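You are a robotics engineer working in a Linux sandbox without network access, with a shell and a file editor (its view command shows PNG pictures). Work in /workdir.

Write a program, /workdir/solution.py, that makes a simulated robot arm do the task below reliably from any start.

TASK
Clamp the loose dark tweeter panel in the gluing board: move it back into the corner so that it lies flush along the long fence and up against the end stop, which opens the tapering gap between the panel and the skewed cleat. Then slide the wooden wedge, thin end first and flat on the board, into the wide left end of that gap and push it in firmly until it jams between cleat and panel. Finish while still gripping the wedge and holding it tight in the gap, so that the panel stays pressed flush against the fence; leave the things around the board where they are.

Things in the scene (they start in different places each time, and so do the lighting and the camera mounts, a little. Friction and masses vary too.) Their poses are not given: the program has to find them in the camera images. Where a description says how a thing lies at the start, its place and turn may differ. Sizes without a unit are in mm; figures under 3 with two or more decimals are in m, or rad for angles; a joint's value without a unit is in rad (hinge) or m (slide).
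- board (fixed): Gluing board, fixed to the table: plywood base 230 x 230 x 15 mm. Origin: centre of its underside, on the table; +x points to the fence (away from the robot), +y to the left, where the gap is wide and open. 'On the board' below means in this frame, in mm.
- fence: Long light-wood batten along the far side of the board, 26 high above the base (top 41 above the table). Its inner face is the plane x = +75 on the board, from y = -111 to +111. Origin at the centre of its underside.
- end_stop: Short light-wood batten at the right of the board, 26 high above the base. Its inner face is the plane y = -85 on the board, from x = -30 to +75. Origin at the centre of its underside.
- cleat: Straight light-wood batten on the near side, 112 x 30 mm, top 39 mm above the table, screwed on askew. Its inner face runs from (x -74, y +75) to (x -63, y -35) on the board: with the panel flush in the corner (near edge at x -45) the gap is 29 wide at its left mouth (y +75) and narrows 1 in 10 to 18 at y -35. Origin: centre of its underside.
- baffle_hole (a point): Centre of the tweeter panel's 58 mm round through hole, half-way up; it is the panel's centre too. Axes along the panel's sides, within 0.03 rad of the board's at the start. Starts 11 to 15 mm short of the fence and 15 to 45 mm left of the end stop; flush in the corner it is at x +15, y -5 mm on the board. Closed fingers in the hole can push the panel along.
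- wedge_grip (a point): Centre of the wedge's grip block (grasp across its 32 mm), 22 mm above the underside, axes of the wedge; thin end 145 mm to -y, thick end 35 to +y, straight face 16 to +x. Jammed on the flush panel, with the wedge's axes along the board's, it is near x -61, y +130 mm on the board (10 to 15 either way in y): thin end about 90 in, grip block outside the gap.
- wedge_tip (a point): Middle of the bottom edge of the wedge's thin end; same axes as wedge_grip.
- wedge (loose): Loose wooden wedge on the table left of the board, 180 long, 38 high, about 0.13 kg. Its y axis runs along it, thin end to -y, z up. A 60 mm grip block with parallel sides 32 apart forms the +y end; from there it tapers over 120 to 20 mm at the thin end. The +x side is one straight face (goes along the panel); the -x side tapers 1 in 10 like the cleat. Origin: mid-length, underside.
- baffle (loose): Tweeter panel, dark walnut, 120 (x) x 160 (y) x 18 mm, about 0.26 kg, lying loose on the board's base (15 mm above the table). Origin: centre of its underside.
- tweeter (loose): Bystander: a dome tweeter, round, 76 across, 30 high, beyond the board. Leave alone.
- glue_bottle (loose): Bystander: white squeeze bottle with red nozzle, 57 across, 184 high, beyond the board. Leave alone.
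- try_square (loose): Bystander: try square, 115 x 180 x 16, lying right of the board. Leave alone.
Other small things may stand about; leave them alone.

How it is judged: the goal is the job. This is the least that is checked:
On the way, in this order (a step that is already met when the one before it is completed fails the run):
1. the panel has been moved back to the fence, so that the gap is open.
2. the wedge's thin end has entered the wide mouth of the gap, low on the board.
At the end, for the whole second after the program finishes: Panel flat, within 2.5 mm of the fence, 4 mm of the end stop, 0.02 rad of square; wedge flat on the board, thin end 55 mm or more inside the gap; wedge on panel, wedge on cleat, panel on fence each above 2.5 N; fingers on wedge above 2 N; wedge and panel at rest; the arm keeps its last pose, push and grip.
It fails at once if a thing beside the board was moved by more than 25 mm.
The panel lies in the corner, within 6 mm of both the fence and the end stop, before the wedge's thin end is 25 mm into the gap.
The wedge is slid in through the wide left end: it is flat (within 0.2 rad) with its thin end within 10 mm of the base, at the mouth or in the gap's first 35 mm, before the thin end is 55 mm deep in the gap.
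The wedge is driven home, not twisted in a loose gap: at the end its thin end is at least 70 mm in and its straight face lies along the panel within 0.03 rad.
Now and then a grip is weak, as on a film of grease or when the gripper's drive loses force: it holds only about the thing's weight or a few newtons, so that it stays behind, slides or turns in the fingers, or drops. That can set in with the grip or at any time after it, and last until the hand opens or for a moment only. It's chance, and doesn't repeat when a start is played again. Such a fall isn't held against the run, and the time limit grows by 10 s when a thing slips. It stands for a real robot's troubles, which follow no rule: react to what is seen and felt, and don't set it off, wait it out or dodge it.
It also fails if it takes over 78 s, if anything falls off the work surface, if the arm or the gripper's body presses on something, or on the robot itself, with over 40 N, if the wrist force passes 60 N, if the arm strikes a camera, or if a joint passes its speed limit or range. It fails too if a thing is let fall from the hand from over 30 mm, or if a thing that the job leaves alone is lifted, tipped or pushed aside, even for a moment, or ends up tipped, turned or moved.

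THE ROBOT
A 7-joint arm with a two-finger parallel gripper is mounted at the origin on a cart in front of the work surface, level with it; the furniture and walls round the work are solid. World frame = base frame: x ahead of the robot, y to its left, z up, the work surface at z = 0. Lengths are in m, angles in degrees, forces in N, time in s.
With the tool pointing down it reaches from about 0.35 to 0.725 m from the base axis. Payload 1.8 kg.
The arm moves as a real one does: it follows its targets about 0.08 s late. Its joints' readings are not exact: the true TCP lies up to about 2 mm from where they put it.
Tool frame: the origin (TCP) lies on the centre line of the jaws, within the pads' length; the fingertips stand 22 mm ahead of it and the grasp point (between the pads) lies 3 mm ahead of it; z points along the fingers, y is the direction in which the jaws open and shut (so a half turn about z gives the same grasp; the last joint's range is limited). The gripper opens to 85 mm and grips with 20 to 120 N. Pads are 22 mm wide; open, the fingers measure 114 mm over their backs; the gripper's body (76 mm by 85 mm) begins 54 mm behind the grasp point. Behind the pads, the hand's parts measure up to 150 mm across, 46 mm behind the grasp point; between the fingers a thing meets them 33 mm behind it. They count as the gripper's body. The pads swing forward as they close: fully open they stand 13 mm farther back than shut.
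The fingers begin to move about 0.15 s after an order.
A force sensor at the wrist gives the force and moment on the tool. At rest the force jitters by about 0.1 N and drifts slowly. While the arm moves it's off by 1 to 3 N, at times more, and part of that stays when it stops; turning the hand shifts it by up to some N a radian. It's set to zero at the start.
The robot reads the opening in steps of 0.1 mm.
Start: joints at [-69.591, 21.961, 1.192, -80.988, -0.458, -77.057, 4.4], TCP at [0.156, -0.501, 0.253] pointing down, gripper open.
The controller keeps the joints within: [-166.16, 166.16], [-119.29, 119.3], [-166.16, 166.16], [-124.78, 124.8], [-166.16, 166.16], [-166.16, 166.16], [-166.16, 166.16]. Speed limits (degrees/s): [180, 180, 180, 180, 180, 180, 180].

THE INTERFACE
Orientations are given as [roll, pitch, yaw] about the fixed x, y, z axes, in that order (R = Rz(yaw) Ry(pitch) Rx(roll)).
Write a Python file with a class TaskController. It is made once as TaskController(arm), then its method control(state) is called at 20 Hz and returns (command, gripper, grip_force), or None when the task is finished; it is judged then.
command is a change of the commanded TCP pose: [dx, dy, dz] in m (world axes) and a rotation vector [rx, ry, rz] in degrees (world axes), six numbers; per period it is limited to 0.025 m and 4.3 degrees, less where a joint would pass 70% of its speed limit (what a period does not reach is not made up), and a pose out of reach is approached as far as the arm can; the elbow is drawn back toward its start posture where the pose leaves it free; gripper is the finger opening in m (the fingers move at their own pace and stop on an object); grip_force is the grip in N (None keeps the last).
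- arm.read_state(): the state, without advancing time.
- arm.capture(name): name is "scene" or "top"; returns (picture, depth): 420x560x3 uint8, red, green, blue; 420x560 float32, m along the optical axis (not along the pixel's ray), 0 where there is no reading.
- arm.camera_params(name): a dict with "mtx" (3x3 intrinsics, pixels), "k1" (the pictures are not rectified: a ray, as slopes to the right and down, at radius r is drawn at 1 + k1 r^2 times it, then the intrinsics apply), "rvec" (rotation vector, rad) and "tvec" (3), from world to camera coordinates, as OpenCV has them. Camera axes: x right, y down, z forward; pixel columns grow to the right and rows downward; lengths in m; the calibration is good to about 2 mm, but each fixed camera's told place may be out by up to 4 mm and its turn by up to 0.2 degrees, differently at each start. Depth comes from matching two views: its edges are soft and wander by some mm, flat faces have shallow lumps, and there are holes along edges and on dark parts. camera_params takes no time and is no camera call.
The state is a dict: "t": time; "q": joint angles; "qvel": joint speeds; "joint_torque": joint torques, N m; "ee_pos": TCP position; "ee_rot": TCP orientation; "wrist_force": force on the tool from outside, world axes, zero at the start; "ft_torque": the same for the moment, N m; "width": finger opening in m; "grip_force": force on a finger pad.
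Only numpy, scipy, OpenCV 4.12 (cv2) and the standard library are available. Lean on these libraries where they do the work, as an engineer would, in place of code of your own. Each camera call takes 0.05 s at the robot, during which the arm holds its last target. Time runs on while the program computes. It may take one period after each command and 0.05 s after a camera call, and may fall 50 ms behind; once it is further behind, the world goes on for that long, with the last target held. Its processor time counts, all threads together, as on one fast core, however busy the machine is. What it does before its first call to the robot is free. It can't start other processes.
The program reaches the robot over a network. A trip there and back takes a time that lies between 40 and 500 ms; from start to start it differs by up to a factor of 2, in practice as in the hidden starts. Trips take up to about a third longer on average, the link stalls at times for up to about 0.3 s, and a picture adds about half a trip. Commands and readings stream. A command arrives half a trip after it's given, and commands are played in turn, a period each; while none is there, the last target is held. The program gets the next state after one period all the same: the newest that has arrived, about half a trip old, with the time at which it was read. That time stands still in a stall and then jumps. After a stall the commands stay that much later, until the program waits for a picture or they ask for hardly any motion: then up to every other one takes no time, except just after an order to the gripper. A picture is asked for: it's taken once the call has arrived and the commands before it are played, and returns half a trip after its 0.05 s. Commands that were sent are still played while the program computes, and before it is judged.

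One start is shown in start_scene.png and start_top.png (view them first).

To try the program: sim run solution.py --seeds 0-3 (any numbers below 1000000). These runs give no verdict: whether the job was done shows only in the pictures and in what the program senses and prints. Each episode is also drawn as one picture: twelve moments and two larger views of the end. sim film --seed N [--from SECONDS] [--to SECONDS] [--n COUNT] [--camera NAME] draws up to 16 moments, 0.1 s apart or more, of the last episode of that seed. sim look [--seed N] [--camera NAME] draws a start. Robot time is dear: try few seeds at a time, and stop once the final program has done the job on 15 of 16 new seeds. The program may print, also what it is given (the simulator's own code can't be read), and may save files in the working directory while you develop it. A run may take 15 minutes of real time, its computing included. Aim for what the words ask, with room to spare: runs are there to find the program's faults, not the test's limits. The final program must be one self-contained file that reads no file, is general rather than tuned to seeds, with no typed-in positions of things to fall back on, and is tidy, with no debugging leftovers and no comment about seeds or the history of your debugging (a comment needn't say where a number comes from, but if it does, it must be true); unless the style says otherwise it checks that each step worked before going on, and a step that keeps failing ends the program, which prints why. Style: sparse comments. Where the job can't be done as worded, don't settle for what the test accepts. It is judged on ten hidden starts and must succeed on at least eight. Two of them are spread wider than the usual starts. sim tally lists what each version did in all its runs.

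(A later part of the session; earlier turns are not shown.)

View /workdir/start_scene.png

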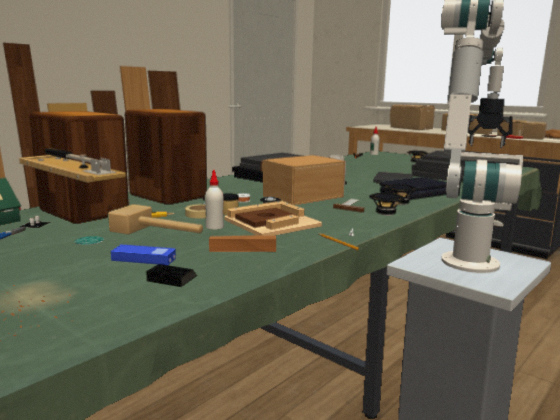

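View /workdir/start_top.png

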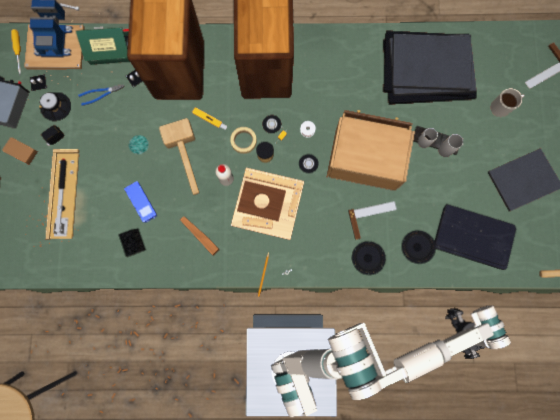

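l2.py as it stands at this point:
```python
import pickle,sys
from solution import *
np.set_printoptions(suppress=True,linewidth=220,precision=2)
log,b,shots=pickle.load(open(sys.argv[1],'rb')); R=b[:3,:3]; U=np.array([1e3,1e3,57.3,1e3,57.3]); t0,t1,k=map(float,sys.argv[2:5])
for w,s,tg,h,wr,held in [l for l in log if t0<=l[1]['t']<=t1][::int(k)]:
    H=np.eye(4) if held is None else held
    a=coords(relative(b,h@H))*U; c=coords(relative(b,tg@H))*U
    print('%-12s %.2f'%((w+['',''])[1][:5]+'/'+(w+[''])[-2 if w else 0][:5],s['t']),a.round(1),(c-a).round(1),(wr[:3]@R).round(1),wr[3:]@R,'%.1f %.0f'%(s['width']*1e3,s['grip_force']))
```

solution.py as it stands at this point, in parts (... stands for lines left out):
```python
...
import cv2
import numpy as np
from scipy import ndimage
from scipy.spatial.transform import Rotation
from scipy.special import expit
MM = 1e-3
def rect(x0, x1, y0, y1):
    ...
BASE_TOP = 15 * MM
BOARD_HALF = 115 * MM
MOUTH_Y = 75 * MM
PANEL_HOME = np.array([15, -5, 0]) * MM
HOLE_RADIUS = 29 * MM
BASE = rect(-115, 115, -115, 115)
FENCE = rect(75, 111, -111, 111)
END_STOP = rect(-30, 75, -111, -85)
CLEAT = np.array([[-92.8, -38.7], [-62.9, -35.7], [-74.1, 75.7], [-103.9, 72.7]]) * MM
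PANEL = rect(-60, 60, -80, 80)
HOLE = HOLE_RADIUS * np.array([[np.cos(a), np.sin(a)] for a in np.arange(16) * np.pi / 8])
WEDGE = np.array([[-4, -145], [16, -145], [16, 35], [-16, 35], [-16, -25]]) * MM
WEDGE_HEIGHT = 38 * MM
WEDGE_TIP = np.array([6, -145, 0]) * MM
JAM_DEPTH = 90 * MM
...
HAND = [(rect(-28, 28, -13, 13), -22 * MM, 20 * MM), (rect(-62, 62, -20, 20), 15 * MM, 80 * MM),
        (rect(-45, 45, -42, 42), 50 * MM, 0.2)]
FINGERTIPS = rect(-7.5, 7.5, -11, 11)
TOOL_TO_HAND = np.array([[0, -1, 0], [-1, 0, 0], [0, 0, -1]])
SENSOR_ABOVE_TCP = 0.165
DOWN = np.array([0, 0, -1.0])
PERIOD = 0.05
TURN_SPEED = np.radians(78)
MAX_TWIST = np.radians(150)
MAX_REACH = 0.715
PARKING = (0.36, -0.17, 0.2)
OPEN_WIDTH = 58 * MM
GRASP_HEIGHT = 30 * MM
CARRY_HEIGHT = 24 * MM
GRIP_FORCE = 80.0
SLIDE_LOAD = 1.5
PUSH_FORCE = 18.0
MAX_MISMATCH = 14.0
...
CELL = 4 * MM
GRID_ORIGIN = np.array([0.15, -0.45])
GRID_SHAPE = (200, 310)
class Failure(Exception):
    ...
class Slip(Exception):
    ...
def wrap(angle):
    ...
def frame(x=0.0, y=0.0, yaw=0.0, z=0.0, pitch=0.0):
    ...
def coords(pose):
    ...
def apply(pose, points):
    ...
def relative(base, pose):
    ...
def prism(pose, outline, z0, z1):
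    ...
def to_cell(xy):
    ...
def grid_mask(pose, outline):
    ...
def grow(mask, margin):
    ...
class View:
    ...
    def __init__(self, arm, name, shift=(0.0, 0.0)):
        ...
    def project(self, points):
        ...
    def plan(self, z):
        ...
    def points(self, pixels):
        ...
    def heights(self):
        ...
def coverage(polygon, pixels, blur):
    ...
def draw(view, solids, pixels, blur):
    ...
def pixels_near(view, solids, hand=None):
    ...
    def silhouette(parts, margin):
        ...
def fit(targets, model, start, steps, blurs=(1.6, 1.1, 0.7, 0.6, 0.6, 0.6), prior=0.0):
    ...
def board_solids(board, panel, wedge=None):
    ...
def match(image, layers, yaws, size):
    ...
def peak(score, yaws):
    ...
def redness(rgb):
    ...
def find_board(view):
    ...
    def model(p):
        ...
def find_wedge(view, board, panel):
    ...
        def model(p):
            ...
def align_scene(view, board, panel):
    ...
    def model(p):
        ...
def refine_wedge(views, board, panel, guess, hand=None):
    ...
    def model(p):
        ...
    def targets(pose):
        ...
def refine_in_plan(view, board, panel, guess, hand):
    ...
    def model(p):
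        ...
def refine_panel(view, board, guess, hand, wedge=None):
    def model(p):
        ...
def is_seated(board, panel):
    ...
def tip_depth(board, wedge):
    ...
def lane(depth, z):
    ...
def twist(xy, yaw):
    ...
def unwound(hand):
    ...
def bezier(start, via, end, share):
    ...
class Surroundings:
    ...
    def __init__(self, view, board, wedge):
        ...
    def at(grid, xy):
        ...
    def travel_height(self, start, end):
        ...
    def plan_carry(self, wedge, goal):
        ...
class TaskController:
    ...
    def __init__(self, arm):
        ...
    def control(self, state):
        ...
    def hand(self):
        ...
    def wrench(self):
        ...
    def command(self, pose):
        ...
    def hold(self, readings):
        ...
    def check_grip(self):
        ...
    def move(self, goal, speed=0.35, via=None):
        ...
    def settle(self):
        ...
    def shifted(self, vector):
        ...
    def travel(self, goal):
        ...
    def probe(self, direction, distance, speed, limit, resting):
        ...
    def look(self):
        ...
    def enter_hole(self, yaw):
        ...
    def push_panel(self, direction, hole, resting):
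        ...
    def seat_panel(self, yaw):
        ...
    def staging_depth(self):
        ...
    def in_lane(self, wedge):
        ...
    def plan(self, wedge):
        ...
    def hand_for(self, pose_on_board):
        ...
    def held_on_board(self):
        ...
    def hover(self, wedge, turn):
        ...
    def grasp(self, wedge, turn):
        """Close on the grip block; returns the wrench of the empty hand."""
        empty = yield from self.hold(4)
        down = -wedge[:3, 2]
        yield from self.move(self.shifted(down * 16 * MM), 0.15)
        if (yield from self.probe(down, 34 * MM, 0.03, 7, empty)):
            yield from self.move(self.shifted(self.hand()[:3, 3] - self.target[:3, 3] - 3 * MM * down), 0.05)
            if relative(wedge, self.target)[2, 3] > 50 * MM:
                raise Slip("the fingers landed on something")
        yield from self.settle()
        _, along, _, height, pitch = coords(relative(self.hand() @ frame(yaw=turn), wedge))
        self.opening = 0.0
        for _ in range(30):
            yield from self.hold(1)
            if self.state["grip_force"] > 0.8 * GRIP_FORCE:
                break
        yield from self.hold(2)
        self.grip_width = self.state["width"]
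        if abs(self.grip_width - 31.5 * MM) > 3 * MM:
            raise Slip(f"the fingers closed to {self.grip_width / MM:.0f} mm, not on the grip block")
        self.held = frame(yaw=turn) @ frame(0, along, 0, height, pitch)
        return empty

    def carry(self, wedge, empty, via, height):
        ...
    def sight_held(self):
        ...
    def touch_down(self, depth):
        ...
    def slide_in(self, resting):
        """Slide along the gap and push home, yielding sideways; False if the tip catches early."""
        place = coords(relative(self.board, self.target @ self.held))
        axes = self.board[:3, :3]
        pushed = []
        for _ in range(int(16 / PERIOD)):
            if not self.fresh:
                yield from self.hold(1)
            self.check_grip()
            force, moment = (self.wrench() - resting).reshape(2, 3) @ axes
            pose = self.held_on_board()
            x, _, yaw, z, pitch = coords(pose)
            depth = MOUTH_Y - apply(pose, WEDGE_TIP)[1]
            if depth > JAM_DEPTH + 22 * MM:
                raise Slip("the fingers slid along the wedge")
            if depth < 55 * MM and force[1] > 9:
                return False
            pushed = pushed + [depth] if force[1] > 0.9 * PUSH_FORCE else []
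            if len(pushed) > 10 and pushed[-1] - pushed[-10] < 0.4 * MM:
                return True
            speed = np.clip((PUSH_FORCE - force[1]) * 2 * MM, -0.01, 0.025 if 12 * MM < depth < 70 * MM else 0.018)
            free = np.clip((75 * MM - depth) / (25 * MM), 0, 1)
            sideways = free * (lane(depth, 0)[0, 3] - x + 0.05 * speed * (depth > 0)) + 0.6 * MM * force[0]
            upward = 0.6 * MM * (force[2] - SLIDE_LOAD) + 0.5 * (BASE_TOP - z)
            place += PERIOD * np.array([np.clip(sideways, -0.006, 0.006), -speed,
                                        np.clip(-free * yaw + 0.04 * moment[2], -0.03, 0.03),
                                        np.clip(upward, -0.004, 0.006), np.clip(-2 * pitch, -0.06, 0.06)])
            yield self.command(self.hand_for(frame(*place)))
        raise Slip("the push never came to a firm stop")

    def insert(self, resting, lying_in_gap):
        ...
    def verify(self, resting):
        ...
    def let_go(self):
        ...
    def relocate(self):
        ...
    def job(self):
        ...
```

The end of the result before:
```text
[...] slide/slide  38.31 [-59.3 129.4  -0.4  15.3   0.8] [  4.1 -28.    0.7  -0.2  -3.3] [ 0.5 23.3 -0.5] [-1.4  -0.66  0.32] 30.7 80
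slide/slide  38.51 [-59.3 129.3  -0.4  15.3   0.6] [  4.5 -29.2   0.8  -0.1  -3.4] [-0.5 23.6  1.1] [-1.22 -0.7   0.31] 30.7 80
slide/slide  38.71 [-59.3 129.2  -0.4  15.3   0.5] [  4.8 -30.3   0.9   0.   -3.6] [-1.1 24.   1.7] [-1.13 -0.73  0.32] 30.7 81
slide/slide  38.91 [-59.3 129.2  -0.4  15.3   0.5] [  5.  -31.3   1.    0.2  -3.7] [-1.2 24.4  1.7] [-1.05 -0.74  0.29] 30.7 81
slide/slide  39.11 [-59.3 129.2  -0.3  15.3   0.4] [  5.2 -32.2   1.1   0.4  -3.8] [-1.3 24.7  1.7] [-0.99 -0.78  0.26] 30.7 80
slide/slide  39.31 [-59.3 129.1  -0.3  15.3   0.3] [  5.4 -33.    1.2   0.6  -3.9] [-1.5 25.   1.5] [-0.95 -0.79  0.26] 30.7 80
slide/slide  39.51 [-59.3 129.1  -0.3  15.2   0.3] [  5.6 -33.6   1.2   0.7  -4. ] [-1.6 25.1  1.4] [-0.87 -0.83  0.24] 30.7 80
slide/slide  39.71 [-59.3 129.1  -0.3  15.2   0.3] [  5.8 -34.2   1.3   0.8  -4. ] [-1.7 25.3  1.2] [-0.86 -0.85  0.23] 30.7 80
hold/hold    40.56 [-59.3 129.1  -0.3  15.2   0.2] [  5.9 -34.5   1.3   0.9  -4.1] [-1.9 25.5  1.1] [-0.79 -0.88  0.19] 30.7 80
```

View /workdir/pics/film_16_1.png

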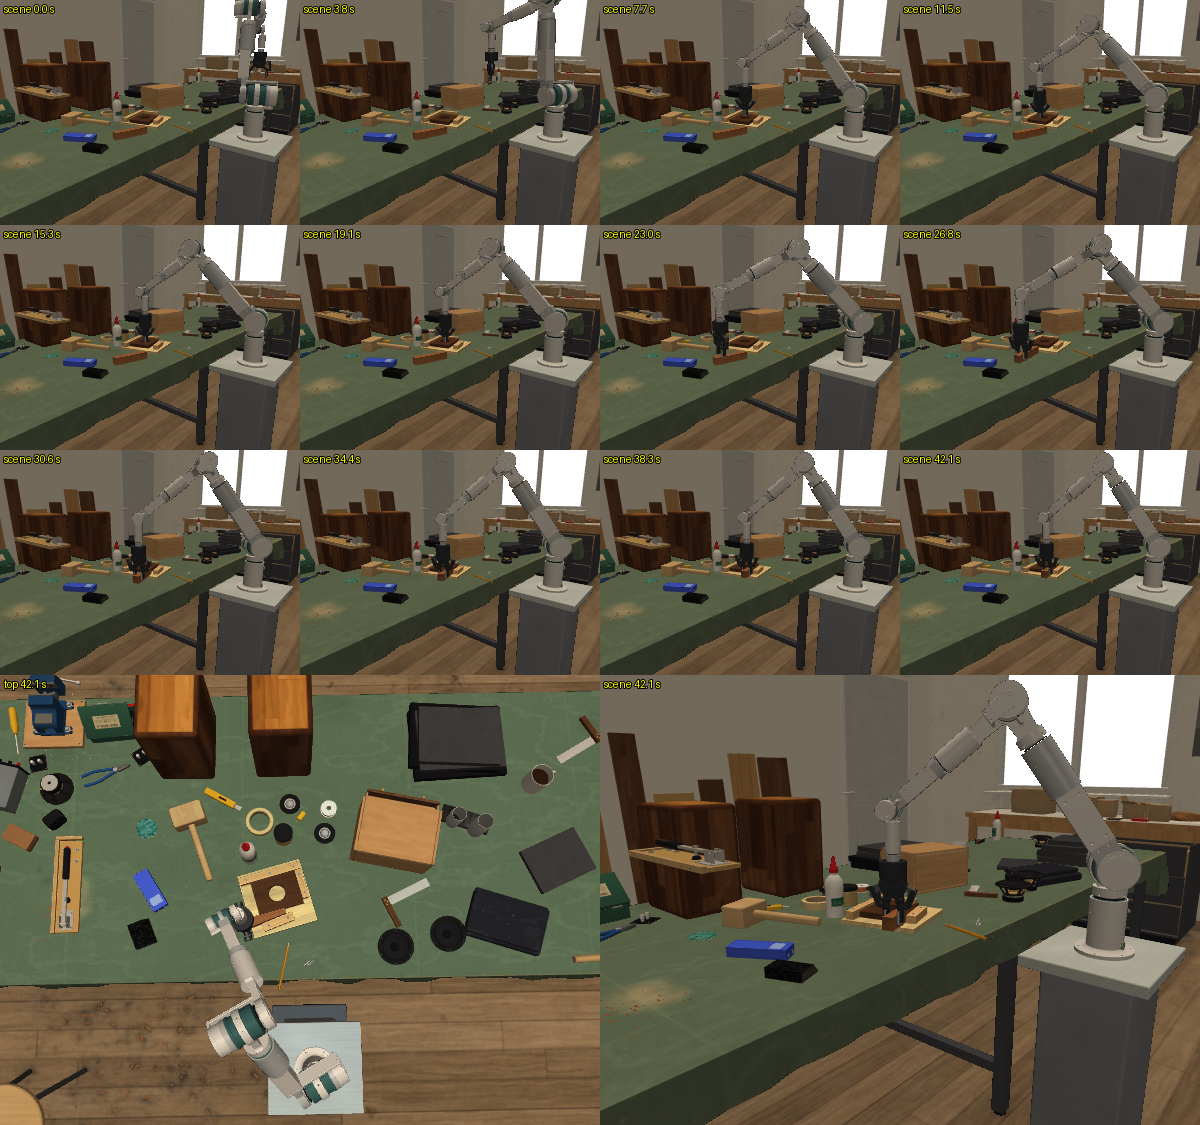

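```bash
cd /workdir; python3 - <<'E'
s=open('solution.py').read()
l="        _, along, _, height, pitch = coords(relative(self.hand() @ frame(yaw=turn), wedge))\n"
s=s.replace(l,"").replace("        self.held = frame(yaw=turn)",l+"        self.held = frame(yaw=turn)")
s=s.replace("""        axes = self.board[:3, :3]
        pushed""","""        level = self.held_on_board()[2, 3] + 0.5 * MM
        axes = self.board[:3, :3]
        pushed""")
s=s.replace("(PUSH_FORCE - force[1]) * 2 * MM, -0.01, 0.025 if 12 * MM < depth < 70 * MM else 0.018)","(PUSH_FORCE - force[1]) * 3 * MM, -0.01, 0.025 if depth > 10 * MM else 0.015)")
s=s.replace("upward = 0.6 * MM * (force[2] - SLIDE_LOAD) + 0.5 * (BASE_TOP - z)","upward = 0.3 * MM * (force[2] - SLIDE_LOAD - 0.15 * force[1]) + 1.2 * (level - z)")
s=s.replace("np.clip(-2 * pitch, -0.06, 0.06)","np.clip(-3 * pitch, -0.08, 0.08)").replace("0.6 * MM * force[0]","0.8 * MM * force[0]")
open('solution.py','w').write(s)
E
cat solution.py devtail.py > dev.py; sim run dev.py --seeds 11-14
```

```text
seed 11: stopped at 78.00 s: out of time (78.0 s, 3.86 s of it while the program computed)
  peaks (forces smoothed over 0.04 s; joint_speed as a share of its limit): {'wrist_N': 18.9, 'joint_speed': 0.6}
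  printed:
     panel [16.  -5.2  0.1]
     wedge on board [-65.5 270.2   0.6  24.4   0. ] vs guess [-2.2 -3.8  0.7  0.8 -0. ] err 9.4
      plan [ 0.3  0.  -0.   0.   0. ]
     wedge on board [-61.8 131.    1.5  16.4   0.9] vs guess [-1.5  2.5  1.6  1.5  0.7] err 17.2
    Starting over at 38 s: the wedge is not seen lying home in the gap.
     panel [16.2 -5.3  0. ]
     wedge on board [-60.8 129.3   0.9  15.9   0. ] vs guess [-0.1  0.5  0.2  0.9  0. ] err 13.6
     panel [16.2 -5.3  0. ]
     wedge on board [-61.5 129.8   1.1  17.   -0.8] vs guess [-3.4  0.9  0.4  1.5 -1. ] err 18.3
    Starting over at 51 s: the wedge is not seen lying home in the gap.
     panel [16.2 -5.2  0. ]
     wedge on board [-60.8 129.4   0.9  15.8   0.1] vs guess [-0.1  0.5  0.2  0.8  0.1] err 13.6
     panel [16.2 -5.2  0. ]
     wedge on board [-61.9 130.7   1.6  16.8   0.4] vs guess [-3.6  1.6  1.1  1.5  0.3] err 17.4
    Starting over at 65 s: the wedge is not seen lying home in the gap.
     panel [16.2 -5.2  0. ]
     wedge on board [-60.9 129.2   0.9  16.    0.1] vs guess [-0.2  0.4  0.2  1.   0.1] err 13.7
     panel [16.2 -5.2  0. ]
seed 12: stopped at 78.00 s: out of time (78.0 s, 4.12 s of it while the program computed)
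  peaks (forces smoothed over 0.04 s; joint_speed as a share of its limit): {'wrist_N': 20.84, 'joint_speed': 0.58}
  printed:
     panel [13.9 -5.4 -0.1]
     wedge on board [-68.5 271.3  -0.2  24.9   0.5] vs guess [-2.4 -3.3 -0.3  0.8  0.5] err 5.5
      plan [ 0.6  0.8 -0.4  0.   0. ]
     wedge on board [-60.6 129.4   0.8  16.5   0.5] vs guess [-0.5 -0.3  0.7  0.8  0.3] err 15.2
    Starting over at 44 s: the wedge is not seen lying home in the gap.
     panel [15.7 -5.4  0.1]
     wedge on board [-60.1 128.8   0.6  15.7   0.2] vs guess [-0.3 -0.3  0.3  0.7  0.2] err 13.4
     panel [15.7 -5.4  0. ]
     wedge on board [-60.7 129.5   0.9  17.    0.8] vs guess [-2.4  1.   0.   1.5  0.7] err 15.2
    Starting over at 58 s: the wedge is not seen lying home in the gap.
     panel [15.7 -5.4  0. ]
     wedge on board [-60.1 128.6   0.6  15.7   0.3] vs guess [-0.2 -0.   0.3  0.7  0.3] err 13.4
     panel [15.7 -5.4  0. ]
     wedge on board [-60.4 129.2   0.7  17.2   0.9] vs guess [-2.1  0.8 -0.1  1.5  0.5] err 15.3
    Starting over at 72 s: the wedge is not seen lying home in the gap.
     panel [15.7 -5.4  0. ]
     wedge on board [-60.1 128.7   0.6  16.2   0.4] vs guess [-0.3  0.2  0.3  1.2  0.4] err 13.5
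seed 13: ran (85.61 s, 4.01 s of it while the program computed)
  peaks (forces smoothed over 0.04 s; joint_speed as a share of its limit): {'wrist_N': 19.56, 'joint_speed': 0.56}
  printed:
     panel [15. -5.  0.]
    Starting over at 27 s: the wedge did not come up with the hand.
     panel [15. -5.  0.]
     wedge on board [-172.4  363.2   35.9   -0.2    0.1] vs guess [-0.6 -1.4  0.2 -0.2  0.1] err 4.7
     panel [15. -5.  0.]
     wedge on board [-67.1 273.    0.1  25.5   0.5] vs guess [-2.7 -0.9  0.1  1.1  0.4] err 7.3
      plan [ 0.2  0.4 -0.  -0.   0. ]
     wedge on board [-61.4 130.9   1.6  17.8   1.2] vs guess [-1.5  0.8  2.1  1.7  1. ] err 14.4
    Starting over at 56 s: the wedge is not seen lying home in the gap.
     panel [15.8 -5.1  0.3]
     wedge on board [-60.4 129.6   1.1  16.5   0.5] vs guess [-0.4  0.   0.4  1.5  0.5] err 12.1
     panel [15.8 -5.1  0.3]
     wedge on board [-62.5 131.7   2.3  18.3   1.5] vs guess [-5.2  2.4  1.2  2.8  1.3] err 14.5
    Starting over at 70 s: the wedge is not seen lying home in the gap.
     panel [15.8 -5.1  0.3]
     wedge on board [-60.3 129.2   1.1  15.8   0.2] vs guess [-0.3 -0.1  0.3  0.8  0.2] err 12.2
     panel [15.8 -5.1  0.3]
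     wedge on board [-62.1 131.7   2.   17.8   1.3] vs guess [-4.7  2.7  0.9  2.3  1.1] err 14.5
    Starting over at 84 s: the wedge is not seen lying home in the gap.
    Stopped: the wedge could not be driven home in four tries.
    hold@0.0 seat_panel@1.3 hover@18.9 grasp@22.6 carry@25.9 let_go@26.9 hover@32.7 grasp@37.5 carry@40.1 sight_held@44.6 touch_down@45.1 slide_in@48.6 let_go@55.8 hover@60.5 grasp@64.3 slide_in@66.9 let_go@69.7 hover@74.5 grasp@78.2 slide_in@80.6 @83.7
    offset [-11.7  -4.3   0. ] board [591.8  99.8  -8.2   0.    0. ]
    /workdir/data/r_5918.pkl
seed 14: ran (41.91 s, 1.43 s of it while the program computed)
  peaks (forces smoothed over 0.04 s; joint_speed as a share of its limit): {'wrist_N': 18.82, 'joint_speed': 0.2}
  printed:
     panel [16.  -5.4  0.1]
     wedge on board [-70.2 271.6   1.3  26.1   0.5] vs guess [-4.6 -2.9  1.2  2.   0.5] err 5.6
      plan [ 0.1 -0.8  0.   0.  -0. ]
     wedge on board [-62.4 134.4   2.2  17.2   2.3] vs guess [-0.7  4.8  2.1  2.3  2.1] err 10.6
     panel [16.  -5.4  0.1]
    Thin end 85 mm in, pushed with 17 N.
    Done: the wedge is jammed and held.
    hold@0.0 seat_panel@1.3 hover@18.9 grasp@22.4 carry@24.8 sight_held@28.8 touch_down@29.3 slide_in@32.5 verify@39.8 @40.6
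    offset [-0.9 -7.5  0. ] board [612.4 113.6  12.4   0.    0. ]
    /workdir/data/r_6124.pkl
seed 11 drawn, picture: /workdir/pics/film_20_11.png
seed 12 drawn, picture: /workdir/pics/film_20_12.png
seed 13 drawn, picture: /workdir/pics/film_20_13.png
seed 14 drawn, picture: /workdir/pics/film_20_14.png
4 run
```

```bash
cd /workdir; python3 l2.py data/r_5918.pkl 25 29.5 3;  python3 l2.py data/r_5918.pkl 48 57 5; python3 l2.py data/r_6124.pkl 32 41 6; cat > t5.py <<'E'
import pickle,sys
from solution import *
def load(f):
    log,b,shots=pickle.load(open(f,'rb')); out=[]
    for vs,*r in shots:
        V=[]
        for d in vs: v=View.__new__(View); v.__dict__=d; V.append(v)
        out.append((V,*r))
    return out
def over(v,solids,cen,w=40,h=28,k=8):
    u,vv=v.project(cen).astype(int)
    im=cv2.resize(v.rgb[vv-h:vv+h,u-w:u+w,::-1].astype('u1'),None,fx=k,fy=k,interpolation=cv2.INTER_CUBIC)
    for s,_ in solids:
        for r in v.project(s)[1:]:
            cv2.polylines(im,[np.round((((r-[u-w,vv-h])+.5)*k-.5)*16).astype('i4')],True,(255,0,0),1,cv2.LINE_AA,4)
    return im
if __name__=='__main__':
  S=load('data/r_5918.pkl')[2:4]+load('data/r_6124.pkl')[1:]; rows=[]
  for V,b,p,g,h,w in S:
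    for v in V:
        px=pixels_near(v,[prism(w,WEDGE,0,.038)],h); m=np.ones((420,560),bool); m[px[:,1],px[:,0]]=0; v.rgb=v.rgb.copy(); v.rgb[m]*=.75
    rows.append(np.hstack([over(v,board_solids(b,p,w),apply(w,[0,-.06,.02])) for v in V]))
  cv2.imwrite('o.png',np.vstack(rows))
E
python3 t5.py
```

View /workdir/o.png

```text
settl/hold   25.00 [-170.1  366.3   35.5   37.6    0.1] [-1.  -0.5  0.  -6.6 -0.1] [0.2 0.2 0.2] [-0.04  0.04 -0.  ] 58.0 0
settl/hold   25.15 [-170.1  366.3   35.5   33.1    0.1] [-1.  -0.5  0.  -2.1 -0.1] [ 0.1 -0.3  0.3] [ 0.06  0.   -0.01] 58.0 0
hold/hold    25.30 [-170.1  366.1   35.5   31.6    0. ] [-0.9 -0.3 -0.  -0.6 -0. ] [ 0.4 -0.3  0.4] [ 0.07  0.06 -0.01] 58.0 0
hold/hold    25.44 [-170.2  366.    35.5   31.6    0. ] [-0.8 -0.2  0.  -0.6 -0. ] [ 0.3 -0.5  0.3] [ 0.1   0.05 -0.  ] 58.0 0
hold/hold    25.60 [-170.3  365.8   35.5   31.5    0. ] [-0.7  0.  -0.  -0.5 -0. ] [ 0.5 -0.5 -0.1] [ 0.08  0.08 -0.  ] 55.6 0
hold/hold    25.75 [-170.1  366.1   35.5   31.2    0. ] [-1.  -0.3 -0.  -0.2 -0. ] [ 0.8 -0.5  0.5] [ 0.09  0.11 -0.01] 33.6 0
move/move    25.90 [-170.   366.6   35.8    0.    -0. ] [-1.2 -0.6 -0.3 -0.1 -0. ] [ 0.4 -0.1  3.5] [0.03 0.11 0.01] 30.7 81
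move/move    26.05 [-170.2  366.4   36.    -0.2    0. ] [-1.  -0.4 -0.4  6.8 -0.1] [ 0.3 -0.5  1.7] [ 0.1   0.06 -0.01] 31.6 24
move/move    26.20 [-170.4  366.1   35.8   -0.4    0. ] [-0.7 -0.3 -0.2 17.2 -0. ] [ 0.6 -0.2  0.1] [0.06 0.04 0.01] 31.9 10
move/move    26.35 [-171.6  365.2   35.6    0.7   -0. ] [ 0.5  0.6 -0.1 22.9  0. ] [ 0.4 -0.2 -1.1] [0.09 0.03 0.02] 31.9 10
hold/hold    26.50 [-171.2  365.4   35.3   10.8   -0. ] [ 0.2  0.5  0.2 13.2  0. ] [ 0.6  0.  -0.2] [-0.03  0.1  -0.02] 31.9 7
hold/hold    26.65 [-170.4  366.    35.1   21.4    0. ] [-0.7 -0.2  0.5  2.6 -0. ] [ 0.2 -0.5 -1. ] [ 0.08  0.04 -0.03] 31.6 10
hold/hold    26.79 [-170.5  365.7   35.3   24.2    0. ] [-0.5  0.1  0.3 -0.2 -0. ] [ 0.1 -0.4 -0.9] [ 0.06  0.01 -0.  ] 31.5 10
move/move    26.95 [-170.5  365.5   35.4   55.8    0.1] [-0.4  0.2  0.1 -0.2 -0. ] [ 0.1 -0.2 -0.9] [ 0.02  0.04 -0.  ] 31.5 10
move/move    27.10 [-170.5  365.4   35.4   56.1    0. ] [ 0.   0.1 -0.1 -0.3  0. ] [ 0.  -0.2 -0.7] [ 0.04  0.03 -0.02] 31.4 10
probe/probe  27.25 [-170.3  365.5   35.5   56.2    0. ] [-0.2 -0.1 -0.1 -1.6  0. ] [ 0.2 -0.2 -0.8] [ 0.02  0.06 -0.02] 31.4 10
probe/probe  27.40 [-169.8  365.7   35.4   56.5    0.1] [-0.7 -0.3 -0.  -5.7 -0. ] [ 0.   0.1 -0.6] [-0.02  0.01 -0.01] 31.4 10
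probe/probe  27.55 [-168.9  366.3   35.4   56.7    0.1] [-1.6 -0.8  0.  -9.6 -0.1] [ 0.3 -0.7 -0.5] [ 0.09  0.07 -0.02] 31.4 10
probe/probe  27.70 [-167.7  367.8   35.3   56.6    0.3] [ -2.8  -2.4   0.  -13.3  -0.2] [ 0.  -1.1  1.3] [ 0.1   0.09 -0.03] 31.3 10
probe/probe  27.85 [-167.4  368.2   35.4   52.3    0.2] [ -3.1  -2.7   0.  -12.7  -0.2] [ 0.7 -0.3  2.2] [ 0.07  0.12 -0.02] 31.4 17
probe/probe  28.00 [-167.7  367.8   35.4   45.8    0.3] [ -2.8  -2.3  -0.1 -10.1  -0.2] [0.2 0.1 1.6] [ 0.04  0.   -0.01] 31.8 10
hold/hold    28.15 [-168.5  366.7   35.9   40.9    0.2] [-2.  -1.3 -0.5 -6.4 -0.1] [ 0.2 -0.7  1. ] [ 0.16 -0.02  0.01] 31.8 10
hold/hold    28.30 [-169.   366.3   35.7   36.7    0.1] [-1.5 -0.8 -0.3 -2.2 -0.1] [ 0.7 -0.4  1.1] [0.12 0.06 0.03] 31.9 10
hold/hold    28.45 [-169.5  366.    35.5   35.1    0.1] [-0.9 -0.5 -0.1 -0.6 -0.1] [ 0.1 -0.6  0.3] [ 0.09 -0.01  0.01] 34.2 0
move/move    28.60 [-170.2  366.1   35.5   34.8    0.2] [-0.3 -0.7 -0.1  0.6 -0.1] [ 0.1 -0.3  0.3] [ 0.05  0.03 -0.  ] 56.2 0
move/move    28.75 [-170.   365.9   35.4   34.8    0.1] [-0.5 -0.4 -0.  12.9 -0.1] [ 0.3 -0.5  0. ] [0.08 0.05 0.01] 58.0 0
move/move    28.90 [-170.   365.3   35.4   34.9    0.1] [-0.5  0.1 -0.  34.6 -0. ] [ 0.6 -0.1  0.2] [ 0.04  0.06 -0.01] 58.0 0
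move/move    29.05 [-172.1  361.6   35.3   43.4   -0.3] [ 1.7  3.8  0.1 48.   0.3] [-0.1 -1.1 -0.2] [ 0.13  0.01 -0.  ] 58.0 0
move/move    29.20 [-168.8  364.9   35.3   68.8   -0.1] [-1.7  0.6  0.1 34.8  0.1] [0.3 0.4 0.6] [-0.04  0.02  0.01] 58.0 0
trave/move   29.35 [-169.4  365.8   35.4   91.5    0. ] [-1.2 -1.9  0.2 13.2  0. ] [ 0.5 -0.3 -1. ] [ 0.06  0.07 -0.01] 58.0 0
trave/move   29.50 [-170.1  366.6   35.5  104.2    0.1] [ -0.7 -11.1   0.7   1.8  -0. ] [ 0.2 -0.6  0.6] [ 0.09  0.04 -0.01] 58.0 0
touch/probe  48.02 [-65.7 231.8  -0.   16.8  -0.1] [0.2 0.2 0.  0.  0.1] [ 0.7  0.9 -1.3] [-0.03  0.11 -0.01] 30.7 80
touch/probe  48.27 [-65.7 231.8  -0.   15.3  -0.1] [0.2 0.2 0.  0.  0.1] [ 0.7  1.3 -1.6] [-0.11  0.11 -0.01] 30.7 80
touch/hold   48.52 [-65.4 231.8  -0.1  14.4  -0.2] [-0.1  0.2  0.1  0.3  0.2] [0.7 1.2 0.2] [-0.28  0.09 -0.03] 30.7 80
slide/slide  48.77 [-66.7 231.7   0.5  13.8  -0.3] [ 1.5 -2.7 -0.6  1.1  0.5] [0.9 1.8 2.1] [-0.5   0.08 -0.02] 30.7 80
slide/slide  49.02 [-65.2 227.6  -0.1  13.3  -0.1] [ 0.  -2.4 -0.   2.6  0.4] [0.7 3.7 6.4] [-1.03  0.06 -0.02] 30.7 81
slide/slide  49.26 [-65.4 223.9   0.1  13.8  -0. ] [ 0.2 -2.4 -0.2  2.8  0.4] [0.4 3.1 5.6] [-0.87  0.   -0.01] 30.7 81
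slide/slide  49.52 [-65.6 220.2   0.1  14.3   0.1] [ 0.5 -2.4 -0.2  2.8  0.2] [0.8 2.7 3.8] [-0.69  0.02  0.02] 30.7 81
slide/slide  49.77 [-65.6 216.9  -0.1  15.    0.3] [ 0.7 -2.9  0.   2.3 -0.2] [0.5 2.4 2. ] [-0.56  0.    0.01] 30.7 81
slide/slide  50.02 [-66.1 213.7  -0.1  15.2   0.2] [ 1.6 -3.4  0.1  2.1 -0.2] [ 0.9  1.7 -0.2] [-0.32  0.13 -0.01] 30.7 80
slide/slide  50.27 [-65.6 209.2  -0.1  15.3  -0.1] [ 1.5 -3.2  0.1  1.9 -0. ] [ 0.6  1.5 -1.9] [-0.15  0.07 -0.02] 30.7 80
slide/slide  50.52 [-64.6 203.6  -0.   15.7  -0.1] [ 0.9 -3.8  0.   1.1  0.1] [ 0.8  0.9 -1.7] [-0.05  0.13 -0.01] 30.7 80
slide/slide  50.77 [-63.6 197.    0.   15.7  -0.1] [ 0.1 -3.5 -0.   0.7  0.2] [ 0.6  1.7 -1.4] [-0.17  0.08 -0.02] 30.7 80
slide/slide  51.02 [-63.5 191.    0.   15.3   0. ] [ 0.3 -3.7 -0.   0.7  0.1] [ 0.2  1.4 -1.9] [-0.12  0.02 -0.02] 30.7 80
slide/slide  51.26 [-63.2 185.    0.   15.2   0. ] [ 0.1 -4.  -0.   0.6  0.1] [ 0.3  1.6 -1.6] [-0.2   0.05 -0.02] 30.7 80
slide/slide  51.52 [-63.  178.7   0.   15.1   0. ] [ 0.1 -4.  -0.   0.6  0. ] [ 0.3  2.1 -0.3] [-0.3   0.04 -0.01] 30.7 80
slide/slide  51.77 [-62.8 172.6   0.   15.    0. ] [ 0.1 -4.1 -0.   0.5  0. ] [0.9 2.  0.5] [-0.29  0.13 -0.  ] 30.7 80
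slide/slide  52.02 [-62.6 166.5  -0.   15.    0. ] [ 0.2 -4.2 -0.   0.6  0. ] [0.5 2.  1.5] [-0.24  0.05 -0.03] 30.7 80
slide/slide  52.27 [-62.4 160.2  -0.1  15.    0. ] [ 0.2 -4.2  0.1  0.7  0. ] [0.  2.3 2.1] [-0.28 -0.02 -0.02] 30.7 80
slide/slide  52.52 [-62.3 153.9  -0.1  15.   -0. ] [ 0.2 -4.1  0.1  0.8  0. ] [0.7 2.2 2.1] [-0.23  0.09 -0.02] 30.7 81
slide/slide  52.77 [-61.9 147.8  -0.3  15.    0. ] [-0.1 -4.3  0.3  0.9  0. ] [1.4 3.1 1.8] [-0.25  0.04 -0.01] 30.7 81
slide/slide  53.01 [-61.8 141.4   0.2  15.   -0. ] [-0.  -4.2 -0.2  0.9  0. ] [1.5 3.7 2.1] [-0.3  -0.01 -0.01] 30.7 81
slide/slide  53.27 [-60.7 135.1  -0.2  15.    0. ] [-0.6 -4.1  0.2  0.9  0. ] [ 4.1  4.5 -0.5] [-0.18 -0.08 -0.05] 30.7 80
slide/slide  53.52 [-60.1 132.   -0.4  15.5   0.3] [-0.2 -7.2  0.3  0.1 -0.5] [5.5 7.  0.7] [-0.31 -0.07 -0.21] 30.7 80
slide/slide  53.77 [-59.9 130.9  -0.5  15.9   0.6] [  0.7 -12.4   0.3  -0.5  -1.2] [ 6.9 10.6  1. ] [-0.41 -0.06 -0.19] 30.7 80
slide/slide  54.02 [-59.9 130.8  -0.5  16.    0.8] [  2.1 -17.2   0.2  -1.   -1.9] [ 7.4 13.8  1.3] [-0.51 -0.11 -0.13] 30.7 80
slide/slide  54.27 [-59.9 130.6  -0.6  16.3   0.8] [  3.3 -20.3   0.3  -1.8  -2.5] [ 6.6 15.9  0.1] [-0.47 -0.17 -0.02] 30.7 80
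slide/slide  54.52 [-59.9 130.4  -0.6  16.6   0.7] [  4.5 -22.1   0.3  -2.8  -3. ] [ 5.9 16.6 -0.4] [-0.18 -0.3  -0.  ] 30.7 80
slide/slide  54.77 [-59.9 130.3  -0.6  16.5   0.4] [  5.3 -24.3   0.3  -3.3  -3.1] [ 3.5 16.1  2. ] [ 0.04 -0.47 -0.02] 30.7 81
slide/slide  55.02 [-59.9 130.3  -0.6  16.5   0.4] [  5.8 -26.6   0.3  -3.7  -3.3] [ 2.2 16.4  3.4] [ 0.13 -0.51 -0.02] 30.7 81
slide/slide  55.27 [-59.9 130.2  -0.6  16.4   0.3] [  6.2 -28.3   0.3  -4.   -3.6] [ 2.5 17.5  4.4] [ 0.14 -0.45 -0.01] 30.7 81
slide/slide  55.52 [-59.9 130.1  -0.6  16.2   0.2] [  6.5 -29.4   0.3  -4.1  -3.7] [ 2.1 17.8  5.1] [ 0.18 -0.49 -0.03] 30.7 81
move/move    55.77 [-57.2 130.3  -0.6  48.1   0.2] [  6.5 -27.6   0.3  -4.2  -3.7] [ 1.8 18.3  5.7] [ 0.21 -0.53 -0.  ] 30.7 81
move/move    56.46 [-57.2 130.3  -0.6  48.1   0.2] [  3.7 -15.7   0.2  -2.3  -2.1] [ 2.  18.2  5.8] [ 0.2  -0.52 -0.02] 30.7 81
move/move    56.70 [-57.3 130.4  -0.6  47.6   0.1] [ 0.5 -1.7  0.   0.3 -0.1] [ 4.4 11.4  5.4] [ 0.06 -0.22 -0.03] 30.7 81
hold/hold    56.95 [-57.3 130.5  -0.6  47.7   0.2] [ 0.1 -0.2 -0.   0.4 -0. ] [1.9 4.5 2.4] [-0.08 -0.17 -0.02] 30.7 81
touch/probe  32.04 [-65.4 233.2   0.1  16.2   0. ] [-0.1 -1.2 -0.1 -1.5 -0. ] [ 0.7  1.  -1.2] [-0.1   0.13 -0.02] 30.8 80
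touch/hold   32.34 [-65.1 233.1   0.   14.6  -0.1] [-0.4 -1.1 -0.  -1.4  0.1] [0.8 1.1 0.3] [-0.24  0.13 -0.02] 30.8 80
slide/slide  32.64 [-66.1 233.1   0.4  13.7  -0.2] [ 0.6 -3.3 -0.5 -0.4  0.4] [0.2 0.8 1.8] [-0.43  0.03 -0.03] 30.8 80
slide/slide  32.94 [-65.  230.3   0.1  12.7  -0.1] [-0.5 -5.  -0.2  1.4  0.3] [1.1 3.1 7. ] [-1.01  0.15 -0.02] 30.8 81
slide/slide  33.24 [-65.2 225.8   0.2  13.2  -0. ] [-0.5 -5.  -0.4  2.   0.3] [0.8 2.9 6.7] [-0.91  0.1  -0.02] 30.8 81
slide/slide  33.54 [-65.6 221.5   0.3  13.8   0.1] [-0.1 -5.3 -0.6  2.1  0.1] [0.5 2.7 5.7] [-0.81 -0.01  0.02] 30.8 81
slide/slide  33.84 [-66.  217.3   0.1  14.    0.1] [ 0.5 -5.6 -0.4  2.4 -0. ] [0.5 2.1 4.8] [-0.66 -0.   -0.  ] 30.8 81
slide/slide  34.14 [-65.8 212.7  -0.2  14.7   0.2] [ 0.6 -5.5 -0.1  2.  -0.2] [0.9 1.8 2.1] [-0.41  0.12 -0.01] 30.8 80
slide/slide  34.44 [-65.6 207.3  -0.3  15.3   0. ] [ 1.  -6.5  0.1  1.1 -0.2] [ 1.1  0.8 -0.7] [-0.09  0.2  -0.01] 30.8 80
slide/slide  34.74 [-64.8 199.8  -0.1  16.   -0.1] [ 0.6 -6.6 -0.  -0.2  0. ] [ 0.9  0.3 -0.7] [ 0.    0.17 -0.01] 30.8 80
slide/slide  35.04 [-64.1 192.4  -0.   15.5  -0.1] [ 0.2 -6.6 -0.1 -0.5  0.1] [ 0.6  1.7 -1.1] [-0.24  0.1  -0.01] 30.8 80
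slide/slide  35.34 [-63.7 184.8  -0.   15.   -0. ] [ 0.1 -6.5 -0.1 -0.4  0. ] [ 0.8  0.9 -1.2] [-0.11  0.13 -0.02] 30.8 80
slide/slide  35.64 [-63.1 177.4   0.   14.9  -0. ] [-0.2 -6.6 -0.2 -0.6  0. ] [1.1 1.1 0.7] [-0.15  0.2  -0.01] 30.8 80
slide/slide  35.94 [-62.7 170.2   0.   14.8   0. ] [-0.3 -6.9 -0.2 -0.6 -0. ] [0.3 1.6 2. ] [-0.24  0.07 -0.02] 30.8 80
slide/slide  36.24 [-62.5 163.1   0.   14.8   0. ] [-0.3 -7.4 -0.2 -0.5 -0.1] [0.6 2.1 3.8] [-0.3   0.11 -0.02] 30.8 80
slide/slide  36.54 [-62.4 156.2  -0.   14.8   0.1] [-0.2 -7.9 -0.2 -0.3 -0.1] [0.9 2.5 5.3] [-0.3   0.18 -0.01] 30.8 80
slide/slide  36.84 [-62.4 149.3  -0.   14.9   0.1] [-0.1 -8.5 -0.2 -0.2 -0.2] [0.7 2.9 5. ] [-0.35  0.12 -0.01] 30.8 80
slide/slide  37.14 [-62.5 142.4   0.   14.9   0.1] [-0.  -9.2 -0.2 -0.1 -0.3] [1.1 2.1 4.8] [-0.16  0.15  0.01] 30.8 80
slide/slide  37.44 [-61.9 133.2   0.1  14.9  -0.2] [-0.4 -7.5 -0.2  0.1  0. ] [2.5 2.8 3.7] [-0.18  0.14  0.17] 30.8 81
slide/slide  37.74 [-61.6 130.1   0.   14.9   0.4] [ -0.  -11.8   0.1  -0.1  -0.6] [4.8 7.9 2.8] [-0.44  0.21  0.28] 30.8 81
slide/slide  38.04 [-61.6 130.2   0.1  15.    0.9] [  0.9 -19.2   0.1  -0.2  -1.8] [ 4.2 11.5  4.6] [-0.87  0.03  0.17] 30.8 81
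slide/slide  38.34 [-61.6 130.2   0.1  15.    0.9] [  1.6 -24.8   0.1  -0.2  -2.6] [ 3.7 13.3  4.8] [-0.83  0.1   0.02] 30.8 81
slide/slide  38.64 [-61.6 130.    0.1  15.1   0.8] [  2.4 -27.9   0.3  -0.4  -3.3] [ 4.7 16.   3.5] [-0.66  0.18  0.19] 30.8 81
slide/slide  38.93 [-61.6 129.8   0.1  15.1   0.4] [  3.4 -30.    0.5  -0.7  -3.5] [ 4.3 16.3  4.9] [-0.3   0.15  0.21] 30.8 81
slide/slide  39.24 [-61.6 129.6   0.1  15.    0.3] [  4.  -32.    0.6  -0.4  -3.6] [ 2.7 16.8  6.6] [-0.16  0.05  0.18] 30.8 81
slide/slide  39.54 [-61.6 129.6   0.1  14.9   0.2] [  4.3 -33.3   0.7  -0.3  -3.8] [ 2.1 17.5  7.3] [-0.15 -0.    0.15] 30.8 81
hold/hold    40.42 [-61.6 129.6   0.1  14.9   0.2] [  4.5 -33.9   0.8  -0.2  -3.8] [ 1.7 17.9  7.2] [-0.09 -0.07  0.07] 30.8 81
```

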